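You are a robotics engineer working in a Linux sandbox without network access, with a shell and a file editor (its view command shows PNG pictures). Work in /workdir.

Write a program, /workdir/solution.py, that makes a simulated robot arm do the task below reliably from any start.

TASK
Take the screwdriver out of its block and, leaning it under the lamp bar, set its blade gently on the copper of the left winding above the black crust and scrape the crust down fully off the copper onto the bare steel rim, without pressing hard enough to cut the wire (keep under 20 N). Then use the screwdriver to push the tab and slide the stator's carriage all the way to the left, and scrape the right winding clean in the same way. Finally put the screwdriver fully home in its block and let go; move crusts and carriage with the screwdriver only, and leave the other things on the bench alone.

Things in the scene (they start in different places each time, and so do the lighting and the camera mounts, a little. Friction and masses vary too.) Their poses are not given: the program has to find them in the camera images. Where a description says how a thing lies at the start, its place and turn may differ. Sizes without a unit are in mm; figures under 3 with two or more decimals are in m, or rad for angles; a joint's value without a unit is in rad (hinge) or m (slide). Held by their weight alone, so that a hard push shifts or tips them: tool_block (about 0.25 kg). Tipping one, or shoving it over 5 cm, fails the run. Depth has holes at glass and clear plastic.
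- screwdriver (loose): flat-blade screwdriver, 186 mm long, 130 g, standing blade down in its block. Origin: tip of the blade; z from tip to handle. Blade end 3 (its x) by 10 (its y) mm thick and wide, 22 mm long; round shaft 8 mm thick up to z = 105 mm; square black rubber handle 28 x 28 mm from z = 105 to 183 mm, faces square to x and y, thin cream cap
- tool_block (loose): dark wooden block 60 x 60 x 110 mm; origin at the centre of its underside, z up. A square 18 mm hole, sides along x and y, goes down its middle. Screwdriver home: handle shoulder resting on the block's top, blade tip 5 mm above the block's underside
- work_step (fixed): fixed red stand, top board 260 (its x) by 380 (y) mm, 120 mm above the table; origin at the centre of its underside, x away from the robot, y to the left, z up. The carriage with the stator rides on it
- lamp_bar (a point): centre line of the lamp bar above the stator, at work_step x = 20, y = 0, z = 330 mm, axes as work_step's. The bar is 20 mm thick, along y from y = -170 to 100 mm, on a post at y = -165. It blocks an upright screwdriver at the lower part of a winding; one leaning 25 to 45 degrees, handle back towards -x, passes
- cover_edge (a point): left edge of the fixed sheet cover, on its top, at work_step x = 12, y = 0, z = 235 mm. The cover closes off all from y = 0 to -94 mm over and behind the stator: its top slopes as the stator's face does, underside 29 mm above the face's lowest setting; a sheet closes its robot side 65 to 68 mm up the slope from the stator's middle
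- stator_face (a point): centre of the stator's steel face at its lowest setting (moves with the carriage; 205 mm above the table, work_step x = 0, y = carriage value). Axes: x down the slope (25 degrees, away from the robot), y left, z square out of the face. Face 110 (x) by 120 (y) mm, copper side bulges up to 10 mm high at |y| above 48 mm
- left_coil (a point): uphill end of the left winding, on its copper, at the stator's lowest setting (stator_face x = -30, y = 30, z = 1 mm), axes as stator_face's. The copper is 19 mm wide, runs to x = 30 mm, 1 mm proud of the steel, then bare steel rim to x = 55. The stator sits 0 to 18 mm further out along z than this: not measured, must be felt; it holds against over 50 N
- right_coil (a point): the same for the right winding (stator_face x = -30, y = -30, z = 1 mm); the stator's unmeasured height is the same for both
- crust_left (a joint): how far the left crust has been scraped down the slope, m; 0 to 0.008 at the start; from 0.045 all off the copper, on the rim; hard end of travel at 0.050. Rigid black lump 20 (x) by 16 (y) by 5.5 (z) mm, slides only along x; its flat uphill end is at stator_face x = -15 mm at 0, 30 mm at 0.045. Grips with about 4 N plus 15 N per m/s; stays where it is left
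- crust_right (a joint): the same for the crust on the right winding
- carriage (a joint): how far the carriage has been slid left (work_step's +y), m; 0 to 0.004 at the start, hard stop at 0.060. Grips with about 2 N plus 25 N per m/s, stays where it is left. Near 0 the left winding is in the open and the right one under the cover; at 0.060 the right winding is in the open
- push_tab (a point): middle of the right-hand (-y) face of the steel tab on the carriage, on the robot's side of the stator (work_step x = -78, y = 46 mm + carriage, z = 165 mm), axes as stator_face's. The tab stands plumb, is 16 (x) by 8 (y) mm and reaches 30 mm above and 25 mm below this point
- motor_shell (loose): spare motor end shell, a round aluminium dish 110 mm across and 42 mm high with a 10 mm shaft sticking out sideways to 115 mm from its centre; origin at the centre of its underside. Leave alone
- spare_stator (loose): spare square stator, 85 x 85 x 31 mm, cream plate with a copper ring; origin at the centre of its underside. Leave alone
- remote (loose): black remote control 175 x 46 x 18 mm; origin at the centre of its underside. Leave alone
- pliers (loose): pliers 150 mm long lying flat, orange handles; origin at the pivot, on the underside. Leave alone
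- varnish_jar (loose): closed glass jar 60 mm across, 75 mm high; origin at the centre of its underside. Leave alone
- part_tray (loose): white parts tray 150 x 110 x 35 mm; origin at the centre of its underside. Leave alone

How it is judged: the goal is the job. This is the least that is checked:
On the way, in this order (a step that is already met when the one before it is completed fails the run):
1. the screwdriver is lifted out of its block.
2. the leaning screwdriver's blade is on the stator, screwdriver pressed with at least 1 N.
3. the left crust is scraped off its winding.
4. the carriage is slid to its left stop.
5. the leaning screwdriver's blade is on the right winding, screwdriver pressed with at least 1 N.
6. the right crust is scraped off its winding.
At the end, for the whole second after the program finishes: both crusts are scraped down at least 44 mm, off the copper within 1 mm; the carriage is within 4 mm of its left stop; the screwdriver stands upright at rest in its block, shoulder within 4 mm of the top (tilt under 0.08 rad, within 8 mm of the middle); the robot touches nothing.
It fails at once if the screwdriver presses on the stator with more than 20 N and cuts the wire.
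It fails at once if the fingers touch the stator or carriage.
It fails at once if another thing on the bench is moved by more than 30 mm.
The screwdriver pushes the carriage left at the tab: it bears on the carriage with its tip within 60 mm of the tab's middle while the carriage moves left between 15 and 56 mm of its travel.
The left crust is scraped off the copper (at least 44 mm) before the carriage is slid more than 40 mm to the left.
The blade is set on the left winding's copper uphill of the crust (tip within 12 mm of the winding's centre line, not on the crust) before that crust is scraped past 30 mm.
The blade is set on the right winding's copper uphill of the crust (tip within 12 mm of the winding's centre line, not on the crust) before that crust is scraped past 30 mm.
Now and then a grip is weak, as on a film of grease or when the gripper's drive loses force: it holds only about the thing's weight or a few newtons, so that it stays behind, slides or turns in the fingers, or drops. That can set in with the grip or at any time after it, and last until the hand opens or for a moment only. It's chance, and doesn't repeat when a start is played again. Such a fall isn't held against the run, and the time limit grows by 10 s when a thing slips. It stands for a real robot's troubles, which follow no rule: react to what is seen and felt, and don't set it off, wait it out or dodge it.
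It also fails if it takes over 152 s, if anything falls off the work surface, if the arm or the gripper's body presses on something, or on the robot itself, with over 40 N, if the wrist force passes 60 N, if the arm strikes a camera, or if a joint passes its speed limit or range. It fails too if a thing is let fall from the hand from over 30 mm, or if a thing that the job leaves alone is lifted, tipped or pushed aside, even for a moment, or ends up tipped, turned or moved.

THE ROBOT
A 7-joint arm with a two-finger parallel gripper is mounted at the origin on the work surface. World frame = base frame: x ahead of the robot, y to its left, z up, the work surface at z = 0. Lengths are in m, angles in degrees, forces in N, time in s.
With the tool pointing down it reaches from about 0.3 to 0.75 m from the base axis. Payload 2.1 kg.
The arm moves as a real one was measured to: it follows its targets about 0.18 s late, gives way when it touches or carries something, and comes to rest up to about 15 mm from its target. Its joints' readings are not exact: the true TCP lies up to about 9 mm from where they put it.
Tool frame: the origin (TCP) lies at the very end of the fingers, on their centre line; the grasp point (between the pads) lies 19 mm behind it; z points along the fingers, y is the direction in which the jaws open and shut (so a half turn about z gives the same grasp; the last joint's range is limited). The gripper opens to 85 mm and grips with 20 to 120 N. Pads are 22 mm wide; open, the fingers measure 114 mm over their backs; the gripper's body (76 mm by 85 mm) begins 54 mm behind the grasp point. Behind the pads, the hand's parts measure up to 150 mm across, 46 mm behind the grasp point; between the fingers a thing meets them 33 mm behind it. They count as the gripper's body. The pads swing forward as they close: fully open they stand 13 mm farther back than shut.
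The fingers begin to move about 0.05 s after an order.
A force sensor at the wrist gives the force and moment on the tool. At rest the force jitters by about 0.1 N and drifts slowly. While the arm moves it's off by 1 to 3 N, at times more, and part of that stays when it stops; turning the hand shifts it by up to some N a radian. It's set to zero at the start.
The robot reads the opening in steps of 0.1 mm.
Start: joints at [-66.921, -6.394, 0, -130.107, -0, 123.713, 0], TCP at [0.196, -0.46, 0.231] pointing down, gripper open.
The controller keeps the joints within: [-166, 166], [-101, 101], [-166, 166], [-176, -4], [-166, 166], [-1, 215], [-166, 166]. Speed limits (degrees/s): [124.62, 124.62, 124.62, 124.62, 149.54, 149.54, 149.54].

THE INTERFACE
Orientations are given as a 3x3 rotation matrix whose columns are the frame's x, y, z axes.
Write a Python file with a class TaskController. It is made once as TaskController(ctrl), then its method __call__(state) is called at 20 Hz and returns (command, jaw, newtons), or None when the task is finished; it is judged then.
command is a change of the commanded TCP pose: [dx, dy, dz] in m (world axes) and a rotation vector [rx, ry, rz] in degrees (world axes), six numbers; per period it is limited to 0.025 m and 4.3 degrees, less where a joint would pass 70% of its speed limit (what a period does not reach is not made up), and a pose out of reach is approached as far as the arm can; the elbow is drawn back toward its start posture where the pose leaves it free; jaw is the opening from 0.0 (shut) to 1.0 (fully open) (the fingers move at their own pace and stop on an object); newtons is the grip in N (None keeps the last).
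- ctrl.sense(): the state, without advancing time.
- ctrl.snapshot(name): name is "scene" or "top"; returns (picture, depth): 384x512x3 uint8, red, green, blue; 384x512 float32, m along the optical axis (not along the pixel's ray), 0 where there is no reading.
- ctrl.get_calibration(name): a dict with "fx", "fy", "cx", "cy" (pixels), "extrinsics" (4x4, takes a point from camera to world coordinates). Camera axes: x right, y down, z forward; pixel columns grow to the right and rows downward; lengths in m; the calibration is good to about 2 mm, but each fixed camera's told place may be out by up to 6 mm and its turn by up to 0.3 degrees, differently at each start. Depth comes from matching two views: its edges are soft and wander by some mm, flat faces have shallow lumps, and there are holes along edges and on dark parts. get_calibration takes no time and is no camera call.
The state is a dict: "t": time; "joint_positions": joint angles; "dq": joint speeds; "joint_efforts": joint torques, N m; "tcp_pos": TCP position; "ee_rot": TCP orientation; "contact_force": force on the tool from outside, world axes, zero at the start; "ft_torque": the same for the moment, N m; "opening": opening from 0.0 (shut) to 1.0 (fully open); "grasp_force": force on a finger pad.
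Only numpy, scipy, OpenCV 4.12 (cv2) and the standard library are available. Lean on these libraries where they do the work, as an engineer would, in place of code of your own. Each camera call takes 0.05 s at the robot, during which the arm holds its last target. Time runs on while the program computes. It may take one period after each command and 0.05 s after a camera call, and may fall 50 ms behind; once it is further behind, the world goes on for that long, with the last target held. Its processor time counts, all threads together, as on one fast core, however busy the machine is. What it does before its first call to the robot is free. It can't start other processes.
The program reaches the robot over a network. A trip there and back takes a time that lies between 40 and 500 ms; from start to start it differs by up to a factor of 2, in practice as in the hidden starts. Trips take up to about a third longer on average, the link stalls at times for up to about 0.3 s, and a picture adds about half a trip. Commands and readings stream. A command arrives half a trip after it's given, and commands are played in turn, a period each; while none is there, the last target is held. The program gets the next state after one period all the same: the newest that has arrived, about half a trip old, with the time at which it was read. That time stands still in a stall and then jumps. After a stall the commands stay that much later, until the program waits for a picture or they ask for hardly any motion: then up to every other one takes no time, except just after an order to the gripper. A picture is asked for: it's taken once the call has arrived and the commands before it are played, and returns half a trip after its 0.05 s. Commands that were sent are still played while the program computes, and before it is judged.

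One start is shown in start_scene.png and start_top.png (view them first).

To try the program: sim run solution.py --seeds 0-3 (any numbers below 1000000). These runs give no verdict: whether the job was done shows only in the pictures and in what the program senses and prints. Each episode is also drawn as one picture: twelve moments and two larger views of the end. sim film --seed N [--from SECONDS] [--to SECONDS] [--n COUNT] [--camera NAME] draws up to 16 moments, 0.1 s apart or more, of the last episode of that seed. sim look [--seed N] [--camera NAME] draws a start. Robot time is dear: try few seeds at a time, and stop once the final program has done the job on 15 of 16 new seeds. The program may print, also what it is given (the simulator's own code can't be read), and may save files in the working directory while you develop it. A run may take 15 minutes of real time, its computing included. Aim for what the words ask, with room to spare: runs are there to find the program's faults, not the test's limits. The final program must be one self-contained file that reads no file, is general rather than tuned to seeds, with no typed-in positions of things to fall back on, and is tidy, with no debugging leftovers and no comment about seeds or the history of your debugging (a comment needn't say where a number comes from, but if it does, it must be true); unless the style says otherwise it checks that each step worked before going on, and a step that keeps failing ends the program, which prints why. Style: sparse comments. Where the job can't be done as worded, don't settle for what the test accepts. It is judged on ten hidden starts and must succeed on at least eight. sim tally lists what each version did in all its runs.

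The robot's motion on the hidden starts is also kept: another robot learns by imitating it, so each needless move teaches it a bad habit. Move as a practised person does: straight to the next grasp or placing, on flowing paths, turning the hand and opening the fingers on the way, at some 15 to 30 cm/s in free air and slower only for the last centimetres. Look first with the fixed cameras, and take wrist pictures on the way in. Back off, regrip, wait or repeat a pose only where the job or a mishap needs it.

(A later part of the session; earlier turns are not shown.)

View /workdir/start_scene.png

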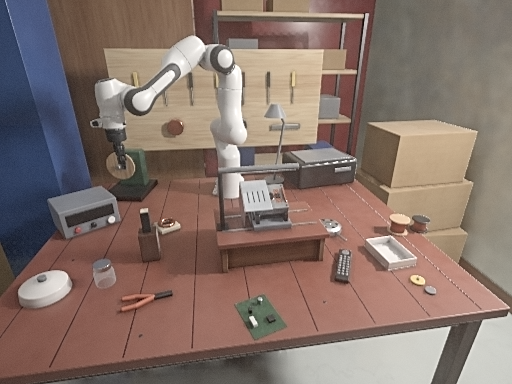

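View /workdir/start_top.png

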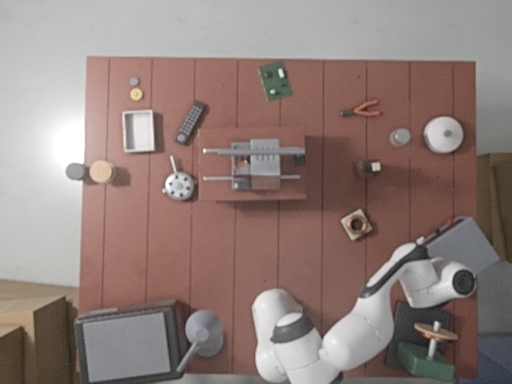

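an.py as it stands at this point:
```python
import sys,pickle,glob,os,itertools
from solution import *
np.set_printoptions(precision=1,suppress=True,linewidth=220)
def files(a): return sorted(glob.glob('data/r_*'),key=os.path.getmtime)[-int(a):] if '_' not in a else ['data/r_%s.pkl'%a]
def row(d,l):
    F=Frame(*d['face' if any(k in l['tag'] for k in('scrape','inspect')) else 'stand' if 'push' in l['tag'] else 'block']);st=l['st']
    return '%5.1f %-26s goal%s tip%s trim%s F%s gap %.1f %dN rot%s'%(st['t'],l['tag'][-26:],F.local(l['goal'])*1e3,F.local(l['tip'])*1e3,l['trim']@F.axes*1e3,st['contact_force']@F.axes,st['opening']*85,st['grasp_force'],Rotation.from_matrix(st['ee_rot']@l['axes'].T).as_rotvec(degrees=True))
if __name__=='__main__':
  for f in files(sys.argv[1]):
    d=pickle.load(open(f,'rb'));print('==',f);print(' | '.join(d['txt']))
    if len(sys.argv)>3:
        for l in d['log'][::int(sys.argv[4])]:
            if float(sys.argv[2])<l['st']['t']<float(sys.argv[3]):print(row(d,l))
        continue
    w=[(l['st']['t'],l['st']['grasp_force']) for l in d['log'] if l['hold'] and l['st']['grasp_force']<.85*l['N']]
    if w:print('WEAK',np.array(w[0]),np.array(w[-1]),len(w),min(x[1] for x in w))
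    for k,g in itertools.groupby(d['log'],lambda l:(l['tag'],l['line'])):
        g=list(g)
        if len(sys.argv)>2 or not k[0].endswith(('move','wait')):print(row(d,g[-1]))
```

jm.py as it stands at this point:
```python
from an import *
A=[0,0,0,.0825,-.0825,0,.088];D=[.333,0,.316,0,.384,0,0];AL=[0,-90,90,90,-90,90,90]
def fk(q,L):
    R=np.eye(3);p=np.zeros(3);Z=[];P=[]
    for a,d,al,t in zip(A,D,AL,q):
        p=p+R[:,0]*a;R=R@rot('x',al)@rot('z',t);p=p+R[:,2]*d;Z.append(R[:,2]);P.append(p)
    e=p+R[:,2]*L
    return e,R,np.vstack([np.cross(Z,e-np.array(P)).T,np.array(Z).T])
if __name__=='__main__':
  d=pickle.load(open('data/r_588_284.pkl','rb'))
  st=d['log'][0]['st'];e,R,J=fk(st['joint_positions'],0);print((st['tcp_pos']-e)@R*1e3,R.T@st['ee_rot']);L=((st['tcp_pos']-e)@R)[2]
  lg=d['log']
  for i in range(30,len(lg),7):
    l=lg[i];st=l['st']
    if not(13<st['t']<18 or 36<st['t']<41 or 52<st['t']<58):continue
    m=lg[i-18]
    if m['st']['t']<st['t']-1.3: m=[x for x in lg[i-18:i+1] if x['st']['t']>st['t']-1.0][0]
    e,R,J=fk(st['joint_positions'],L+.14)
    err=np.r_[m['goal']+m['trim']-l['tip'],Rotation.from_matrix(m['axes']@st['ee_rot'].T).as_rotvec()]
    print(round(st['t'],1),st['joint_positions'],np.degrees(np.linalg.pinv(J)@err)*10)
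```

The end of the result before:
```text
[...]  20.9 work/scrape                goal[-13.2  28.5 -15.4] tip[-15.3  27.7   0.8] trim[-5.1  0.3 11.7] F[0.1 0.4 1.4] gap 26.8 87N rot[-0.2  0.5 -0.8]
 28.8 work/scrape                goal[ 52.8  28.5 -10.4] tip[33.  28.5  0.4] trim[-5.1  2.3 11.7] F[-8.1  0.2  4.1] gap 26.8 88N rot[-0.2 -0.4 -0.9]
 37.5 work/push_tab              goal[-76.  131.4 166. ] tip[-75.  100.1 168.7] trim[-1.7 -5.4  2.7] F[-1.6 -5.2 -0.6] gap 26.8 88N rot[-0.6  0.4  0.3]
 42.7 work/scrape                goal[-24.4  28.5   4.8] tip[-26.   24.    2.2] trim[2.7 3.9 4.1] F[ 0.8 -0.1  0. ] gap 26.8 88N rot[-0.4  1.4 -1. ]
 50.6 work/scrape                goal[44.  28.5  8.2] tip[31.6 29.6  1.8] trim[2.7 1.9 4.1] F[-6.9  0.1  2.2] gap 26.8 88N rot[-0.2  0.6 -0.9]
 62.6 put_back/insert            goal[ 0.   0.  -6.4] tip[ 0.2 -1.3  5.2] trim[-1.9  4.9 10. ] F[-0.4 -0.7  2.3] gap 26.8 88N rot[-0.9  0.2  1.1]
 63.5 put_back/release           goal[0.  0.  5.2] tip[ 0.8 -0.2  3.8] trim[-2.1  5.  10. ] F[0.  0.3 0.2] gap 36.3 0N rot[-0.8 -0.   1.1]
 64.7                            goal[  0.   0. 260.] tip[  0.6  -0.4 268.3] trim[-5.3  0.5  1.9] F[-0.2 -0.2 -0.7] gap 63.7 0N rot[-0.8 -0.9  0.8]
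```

```bash
cd /workdir; python3 an.py 587_402 25 39 6|cut -c1-170; python3 an.py 674_461 16 23 5|cut -c1-170; cat > id2.py <<'E'
from jm import *
X=[]
for f in files('11'):
    d=pickle.load(open(f,'rb'));lg=d['log'];t=np.array([l['st']['t'] for l in lg])
    if f[7:-4] in('494_396','587_402','634_311','674_461'):continue
    q=np.array([l['st']['joint_positions'] for l in lg]);lag=d['lag']
    for i in range(lag+3,len(lg)-3):
        l=lg[i];m=lg[i-lag-1];st=l['st']
        if t[i+2]-t[i-lag]>(lag+2)*.05+.12 or l['hold']!=m['hold'] or 'release' in l['tag'] or 'close' in m['tag']:continue
        e,R,J=fk(q[i],.2804+(.14 if l['hold'] else 0));Jf=fk(q[i],.107)[2]
        err=np.r_[m['goal']+m['trim']-l['tip'],Rotation.from_matrix(m['axes']@st['ee_rot'].T).as_rotvec()]
        v=(q[i+2]-q[i-2])/max(t[i+2]-t[i-2],.05)
        dq=np.linalg.pinv(J)@err;ef=Jf@dq
        if abs(v).max()<8:X.append([dq,Jf[:3].T@ef[:3],Jf[3:].T@ef[3:],J[:3].T@st['contact_force'],v,J[:3].T@err[:3]])
X=np.array(X);T=[]
for j in (1,3,5):
    m=abs(X[:,4,j])>.5;x=X[m,:,j]
    A_=np.c_[x[:,0],x[:,1],x[:,2],-np.sign(x[:,4]),x[:,4]]
    r=optimize.least_squares(lambda c:A_@c+x[:,3],np.zeros(5),loss='soft_l1',f_scale=.2);print(j+1,m.sum(),(x[:,4]>0).sum(),['%.2f'%k for k in r.x],np.median(abs(r.fun)).round(2))
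    tau=X[:,0,j]*[40,30,50,25,35,25,10][j]+750*X[:,1,j]+15*X[:,2,j]+X[:,3,j]
    for s in(1,-1):print('  ',s,np.percentile(tau[X[:,4,j]*s>.5],[15,50,85]).round(2).tolist())
E
python3 id2.py
```

```text
== data/r_587_402.pkl
1.1 stator [ 0.2 -3.5] | 1.1 cap [ 380.9 -413.7   13.8] q=92 | 1.1 cap [ 390.3 -402.4   13.8] q=112 | 3.4 wrist [6.6 1.6 0. ] | 12.2 wrist [-3.2  0.1 -2. ] | 12.2 grip [ 
 25.2 work/push_tab/move         goal[-77.1  24.5 171.6] tip[-91.2  20.1 263.2] trim[-1.4  7.5  7.4] F[-0.3 -0.7  0.3] gap 26.6 88N rot[-1.5 -3.5 -1.8]
 25.6 work/push_tab/wait         goal[-76.   24.5 166. ] tip[-83.   24.8 207.6] trim[-1.4  7.5  7.4] F[ 0.7 -1.2 -1.6] gap 26.6 88N rot[-1.4 -0.1 -1.3]
 25.8 work/push_tab              goal[-76.   26.2 166. ] tip[-77.5  27.8 169.7] trim[-1.4  7.5  7.4] F[-0.3  0.1 -2.2] gap 26.6 88N rot[-1.   0.9 -1.1]
 26.1 work/push_tab              goal[-76.   36.8 166. ] tip[-76.7  28.4 161.6] trim[-1.1  7.5  8.8] F[-0.  -0.2 -1.1] gap 26.6 88N rot[-0.9  0.9 -1.1]
 26.4 work/push_tab              goal[-76.   47.3 166. ] tip[-76.9  29.6 161.7] trim[-0.9  7.5 10.4] F[-0.3 -0.3 -0.9] gap 26.6 88N rot[-0.8  0.9 -1. ]
 26.7 work/push_tab              goal[-76.   57.8 166. ] tip[-76.6  38.7 165.7] trim[-0.4  7.5 10.7] F[-0.2 -0.  -0.9] gap 26.6 88N rot[-0.7  0.4 -0.1]
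 27.0 work/push_tab              goal[-76.   68.3 166. ] tip[-78.3  42.2 167.8] trim[-0.1  7.5  9.3] F[ 0.3 -2.7 -1.6] gap 26.6 88N rot[-0.7  0.6  0.3]
 27.3 work/push_tab              goal[-76.   78.8 166. ] tip[-82.5  47.4 166.7] trim[2.3 7.5 9.2] F[-0.4 -3.3 -0.6] gap 26.6 88N rot[-1.   1.2  0.4]
 27.6 work/push_tab              goal[-76.   89.3 166. ] tip[-84.2  62.3 165.9] trim[4.8 7.5 9.9] F[ 0.3  0.1 -1.8] gap 26.6 88N rot[-0.8  1.3  0.6]
 27.9 work/push_tab              goal[-76.   99.8 166. ] tip[-82.3  77.2 166.2] trim[6.5 7.5 9.5] F[ 0.5 -0.9 -1.8] gap 26.6 88N rot[-0.5  1.3  0.6]
 28.2 work/push_tab              goal[-76.  103.4 166. ] tip[-79.4  88.1 166.5] trim[7.3 7.5 9.3] F[-0.4  0.1 -0.8] gap 26.6 88N rot[-0.1  1.2  0.6]
 28.6 work/push_tab              goal[-76. 107. 166.] tip[-77.7 101.5 165.9] trim[7.9 7.5 9.3] F[-0.8 -0.  -1.1] gap 26.6 88N rot[0.2 1.3 0.6]
 28.8 work/push_tab              goal[-76.  110.6 166. ] tip[-76.8 106.8 165.3] trim[8.2 7.5 9.6] F[ 0.2  0.1 -1.3] gap 26.6 88N rot[0.3 1.3 0.6]
 29.1 work/push_tab              goal[-76.  114.2 166. ] tip[-76.4 110.6 165.5] trim[8.3 7.5 9.8] F[-0.1 -0.2 -0.9] gap 26.6 88N rot[0.3 1.3 0.6]
 29.4 work/push_tab/move         goal[-76.3 114.8 166.4] tip[-76.3 114.8 165.6] trim[8.5 7.5 9.9] F[-0.2  0.  -0.8] gap 26.6 88N rot[0.2 1.3 0.6]
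 29.8 work/push_tab/move         goal[-80.8 101.4 187.8] tip[-76.5 118.7 165.9] trim[ 8.6  7.5 10. ] F[ 0.  -0.3 -1.3] gap 26.6 88N rot[0.3 1.9 0.7]
 30.0 work/push_tab/move         goal[-86.1  91.5 232.2] tip[-76.6 120.5 166. ] trim[8.8 7.5 9.9] F[-0.1  0.1 -0.8] gap 26.6 88N rot[0.4 3.3 0.7]
 30.3 work/push_tab/move         goal[-85.2  81.1 276. ] tip[-77.4 109.5 177.8] trim[8.8 7.5 9.5] F[ 0.3 -0.8 -1.7] gap 26.6 88N rot[ 0.5  5.9 -0.1]
 30.6 work/push_tab/move         goal[-56.1  56.2 281.7] tip[-78.1 102.2 235.4] trim[8.8 7.5 9.5] F[ 1.3  1.2 -1. ] gap 26.6 88N rot[ 1.9 10.1 -0.7]
 30.9 work/push_tab/move         goal[-26.5  36.1 263.1] tip[-75.8  94.4 282.5] trim[8.8 7.5 9.5] F[-0.1 -0.4 -1.4] gap 26.6 88N rot[ 2.5 12.7 -0.7]
 31.2 work/push_tab/move         goal[-17.1  30.  255.5] tip[-46.1  75.8 295.2] trim[8.8 7.5 9.5] F[-1.  -0.2  0.1] gap 26.6 88N rot[ 1.7  8.5 -0.1]
 31.6 work/inspect/wait          goal[-37.  30.  30.] tip[-40.8  52.9  45. ] trim[ 3.9  7.5 12.3] F[ 1.  -0.1 -1.4] gap 26.6 88N rot[0.5 3.1 0.6]
 32.5 work/push_tab/move         goal[-20.8  29.3 257. ] tip[ -5.9  43.6 260.1] trim[7.3 5.9 9. ] F[-0.1 -0.  -1.2] gap 26.6 88N rot[0.3 0.1 0.8]
 32.9 work/push_tab/move         goal[-51.3  31.7 271.9] tip[ -5.9  43.6 260.1] trim[ 1.6 -0.5  7. ] F[-0.1 -0.1 -1. ] gap 26.6 88N rot[-0.6 -5.5  0.7]
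 33.1 work/push_tab/move         goal[-88.3  34.7 270.2] tip[-10.1  37.  261.9] trim[ 0.6 -2.7  4.8] F[-0.1 -0.5 -1.2] gap 26.6 88N rot[ -2.2 -13.4   0.1]
 33.4 work/push_tab/move         goal[-86.1  35.  224.3] tip[-40.7  22.7 275.9] trim[ 1.3 -1.7  4.2] F[ 0.9 -0.5 -1.6] gap 26.6 88N rot[ -2.6 -12.3  -1.9]
 33.8 work/push_tab/move         goal[-78.9  35.  180.5] tip[-86.   20.2 274.1] trim[ 1.3 -1.7  4.2] F[-1.5 -0.3  0.7] gap 26.6 88N rot[-1.6 -5.3 -2. ]
 34.0 work/push_tab/move         goal[-76.   35.  166.1] tip[-85.4  24.2 223.8] trim[ 1.3 -1.7  4.2] F[-0.7 -0.2 -2. ] gap 26.6 88N rot[-1.6 -0.8 -1.4]
 34.4 work/push_tab/wait         goal[-76.  35. 166.] tip[-76.3  29.1 176.8] trim[ 1.3 -1.7  4.2] F[ 1.3 -0.7 -1.4] gap 26.6 88N rot[-1.3  0.6 -1.1]
 34.6 work/push_tab              goal[-76.   43.8 166. ] tip[-74.8  30.7 158.8] trim[ 1.2 -1.7  5. ] F[ 0.  -0.1 -1.6] gap 26.6 88N rot[-1.1  0.9 -0.9]
 34.9 work/push_tab              goal[-76.   54.3 166. ] tip[-74.5  31.  158.6] trim[ 0.5 -1.7  8.5] F[-0.2 -0.2 -1. ] gap 26.6 88N rot[-1.1  0.8 -0.9]
 35.2 work/push_tab              goal[-76.   64.8 166. ] tip[-73.3  34.  160.2] trim[-0.2 -1.7  9.8] F[ 0.4 -0.6 -1.7] gap 26.6 88N rot[-1.   0.5 -0.7]
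 35.5 work/push_tab              goal[-76.   75.3 166. ] tip[-71.8  43.5 166.7] trim[-1.6 -1.7  7.5] F[-0.3 -0.1 -1.1] gap 26.6 88N rot[-1.  -0.1  0.2]
 35.8 work/push_tab              goal[-76.   85.8 166. ] tip[-76.8  49.3 168. ] trim[-0.6 -1.7  6.1] F[-0.4  0.  -1.8] gap 26.6 88N rot[-1.3  0.2  0.7]
 36.1 work/push_tab              goal[-76.   96.3 166. ] tip[-81.1  53.9 164.6] trim[ 1.8 -1.7  7.7] F[-0.5 -3.5 -0.3] gap 26.6 88N rot[-1.6  0.9  0.5]
 36.5 work/push_tab              goal[-76.  106.8 166. ] tip[-82.5  63.3 162.5] trim[ 3.8 -1.7 10.1] F[-0.8 -3.2 -0.3] gap 26.6 88N rot[-1.5  1.1  0.4]
 36.7 work/push_tab              goal[-76.  117.3 166. ] tip[-82.3  73.4 162.5] trim[ 4.4 -1.7 10.3] F[-1.3 -3.4 -1. ] gap 26.6 88N rot[-1.5  1.4  0.4]
 37.0 work/push_tab              goal[-76.  123.2 166. ] tip[-82.   84.1 162.8] trim[ 5.4 -1.7 10. ] F[-0.6 -3.4 -1.4] gap 26.6 88N rot[-1.4  1.7  0.4]
 37.3 work/push_tab              goal[-76.  126.8 166. ] tip[-81.6  95.1 163.1] trim[ 6.9 -1.7 10.8] F[-0.5 -2.7 -1.1] gap 26.6 88N rot[-1.3  1.8  0.3]
 37.6 work/push_tab              goal[-76.  130.4 166. ] tip[-81.2 102.6 163.2] trim[ 8.2 -1.7 12. ] F[-0.9 -4.4 -0.5] gap 26.6 88N rot[-1.1  1.8  0.3]
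 38.0 work/push_tab              goal[-76. 134. 166.] tip[-81.2 102.8 163.3] trim[ 9.1 -1.7 12.5] F[-1.1 -5.  -1.3] gap 26.6 88N rot[-1.3  2.2  0.1]
 38.2 work/push_tab/move         goal[-76.9 124.5 167.9] tip[-81.1 103.1 163.3] trim[10.1 -1.7 12.7] F[-1.4 -5.5 -1.3] gap 26.6 88N rot[-1.6  2.5  0.1]
 38.5 work/push_tab/move         goal[-81.7  93.8 194.5] tip[-81.1 103.4 163.3] trim[11.4 -1.7 13.4] F[-1.3 -6.5 -1.3] gap 26.6 88N rot[-1.8  3.4 -0. ]
 38.9 work/push_tab/move         goal[-86.9  79.8 239.3] tip[-79.8 101.3 164.3] trim[12.4 -1.7 15.7] F[-1.1 -2.  -2.2] gap 26.6 88N rot[-1.6  4.9 -0.3]
== data/r_674_461.pkl
1.6 stator [-0.8 -1.5] | 1.6 cap [365.2 451.   -7.5] q=107 | 1.6 cap [361.  461.9  -7.5] q=98 | 7.3 wrist [-4.1  1.8  0.1] | 16.4 wrist [-0.4  1.7 -0.2] | 16.4 grip [  5.
 16.7 work/scrape                goal[-33.5  28.2  25.9] tip[-40.5  28.9  25.5] trim[-10.4   2.5   9.2] F[ 0.5  0.4 -1.2] gap 26.8 87N rot[-0.7  1.5 -0.8]
 16.9 work/scrape                goal[-30.8  28.4  21.6] tip[-40.5  28.8  25.5] trim[-10.4   2.5   9.2] F[ 0.4  0.3 -1.2] gap 26.8 87N rot[-0.7  1.5 -0.8]
 17.2 work/scrape                goal[-28.6  28.5  17.2] tip[-40.5  28.8  25.4] trim[-9.   2.1  9.9] F[ 0.3  0.5 -0.9] gap 26.8 87N rot[-0.7  1.5 -0.9]
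 17.5 work/scrape                goal[-26.5  28.5  13. ] tip[-40.8  29.4  23. ] trim[-7.1  1.7 10.8] F[ 0.3 -0.1 -1.1] gap 26.8 87N rot[-0.5  1.6 -0.9]
 17.6 work/scrape                goal[-25.3  28.5  10.4] tip[-40.4  30.4  21. ] trim[-5.2  1.1 11.7] F[ 0.   0.1 -1.4] gap 26.8 87N rot[-0.4  1.5 -0.8]
 17.9 work/scrape                goal[-24.1  28.5   7.8] tip[-36.9  31.1  15.4] trim[-3.7  0.5 12.4] F[ 0.2 -0.3 -1.2] gap 26.8 87N rot[-0.3  1.5 -0.7]
 18.2 work/scrape                goal[-23.1  28.5   5.8] tip[-33.   30.8  11.4] trim[-2.9  0.1 12.7] F[ 0.3 -0.2 -1.2] gap 26.8 87N rot[-0.3  1.5 -0.7]
 18.4 work/scrape                goal[-22.2  28.5   3.7] tip[-30.   30.4   9.1] trim[-2.3 -0.2 13. ] F[ 0.5 -0.1 -1. ] gap 26.8 87N rot[-0.3  1.5 -0.7]
 18.7 work/scrape                goal[-21.2  28.5   1.7] tip[-26.9  29.7   6.7] trim[-1.7 -0.5 13.3] F[ 0.4  0.1 -1.3] gap 26.8 87N rot[-0.3  1.5 -0.7]
 18.9 work/scrape                goal[-20.3  28.5  -0.3] tip[-24.9  29.    5.1] trim[-1.5 -0.5 13.4] F[ 0.4  0.5 -1.4] gap 26.8 87N rot[-0.2  1.5 -0.7]
 19.2 work/scrape                goal[-19.3  28.5  -2.4] tip[-23.2  28.6   3.6] trim[-1.5 -0.4 13.4] F[ 0.2  0.4 -1.3] gap 26.8 87N rot[-0.2  1.5 -0.7]
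 19.5 work/scrape                goal[-18.4  28.5  -4.4] tip[-21.6  28.2   1.8] trim[-1.5 -0.3 13.4] F[ 0.4  0.5 -0.9] gap 26.8 87N rot[-0.2  1.6 -0.7]
 19.7 work/scrape                goal[-17.4  28.5  -6.5] tip[-19.9  28.    1.3] trim[-1.8 -0.2 13.3] F[ 0.2  0.5 -0.4] gap 26.8 87N rot[-0.2  1.4 -0.7]
 20.0 work/scrape                goal[-16.5  28.5  -8.5] tip[-18.6  27.9   1.2] trim[-2.4 -0.1 13. ] F[ 0.3  0.2 -0.3] gap 26.8 87N rot[-0.2  1.2 -0.7]
 20.2 work/scrape                goal[-15.5  28.5 -10.5] tip[-17.5  27.9   1.1] trim[-3.2  0.  12.6] F[0.2 0.2 0.1] gap 26.8 87N rot[-0.2  1.  -0.7]
 20.4 work/scrape                goal[-14.6  28.5 -12.6] tip[-16.7  27.8   1. ] trim[-3.9  0.1 12.3] F[0.  0.1 0.5] gap 26.8 87N rot[-0.2  0.9 -0.7]
 20.5 work/scrape                goal[-14.   28.5 -13.8] tip[-16.3  27.8   1. ] trim[-4.5  0.2 12. ] F[-0.   0.2  0.4] gap 26.8 87N rot[-0.2  0.8 -0.7]
 20.9 work/scrape/wait           goal[-13.2  28.5 -15.4] tip[-15.3  27.7   0.8] trim[-5.1  0.4 11.7] F[0.1 0.3 1.4] gap 26.8 87N rot[-0.2  0.4 -0.8]
 21.2 work/scrape                goal[-12.3  28.5 -15.4] tip[-14.8  27.7   0.7] trim[-5.1  0.5 11.7] F[-0.   0.3  1.9] gap 26.8 88N rot[-0.2  0.3 -0.8]
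 21.5 work/scrape                goal[ -9.8  28.5 -15.4] tip[-14.3  27.6   0.6] trim[-5.1  0.7 11.7] F[-0.1  0.2  2.3] gap 26.8 88N rot[-0.1  0.  -0.8]
 21.7 work/scrape                goal[ -7.4  28.5 -15.4] tip[-14.   27.6   0.5] trim[-5.1  0.9 11.7] F[-0.3  0.3  2.5] gap 26.8 88N rot[-0.1 -0.1 -0.8]
 22.0 work/scrape                goal[ -4.9  28.5 -15.4] tip[-13.7  27.6   0.5] trim[-5.1  1.  11.7] F[-0.3  0.2  2.6] gap 26.8 88N rot[-0.1 -0.2 -0.8]
 22.2 work/scrape                goal[ -2.5  28.5 -15.7] tip[-12.8  27.8   0.5] trim[-5.1  1.1 11.7] F[-0.8 -0.1  2.8] gap 26.8 88N rot[-0.1 -0.3 -0.8]
 22.4 work/scrape                goal[ -0.   28.5 -15.8] tip[-12.6  27.8   0.5] trim[-5.1  1.2 11.7] F[-2.4  0.3  3.2] gap 26.8 88N rot[-0.1 -0.3 -0.8]
 22.7 work/scrape                goal[  2.4  28.5 -15.9] tip[-12.5  27.9   0.6] trim[-5.1  1.2 11.7] F[-4.1  0.   3.8] gap 26.8 88N rot[-0.1 -0.3 -0.8]
 22.9 work/scrape                goal[  4.9  28.5 -15.8] tip[-11.9  28.    0.6] trim[-5.1  1.3 11.7] F[-4.2 -0.1  4. ] gap 26.8 88N rot[-0.1 -0.4 -0.8]
2 2914 2716 ['19.99', '308.28', '38.75', '-0.21', '-0.01'] 0.22
   1 [-0.34, 0.86, 1.89]
   -1 [-4.34, -3.09, -1.04]
4 2899 1518 ['12.95', '533.36', '-18.04', '1.35', '0.03'] 0.24
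   1 [0.62, 1.29, 3.28]
   -1 [-1.67, -0.97, -0.31]
6 3158 2843 ['15.07', '365.60', '18.72', '0.56', '0.04'] 0.1
   1 [0.31, 0.49, 0.71]
   -1 [-0.37, 0.04, 0.31]
```

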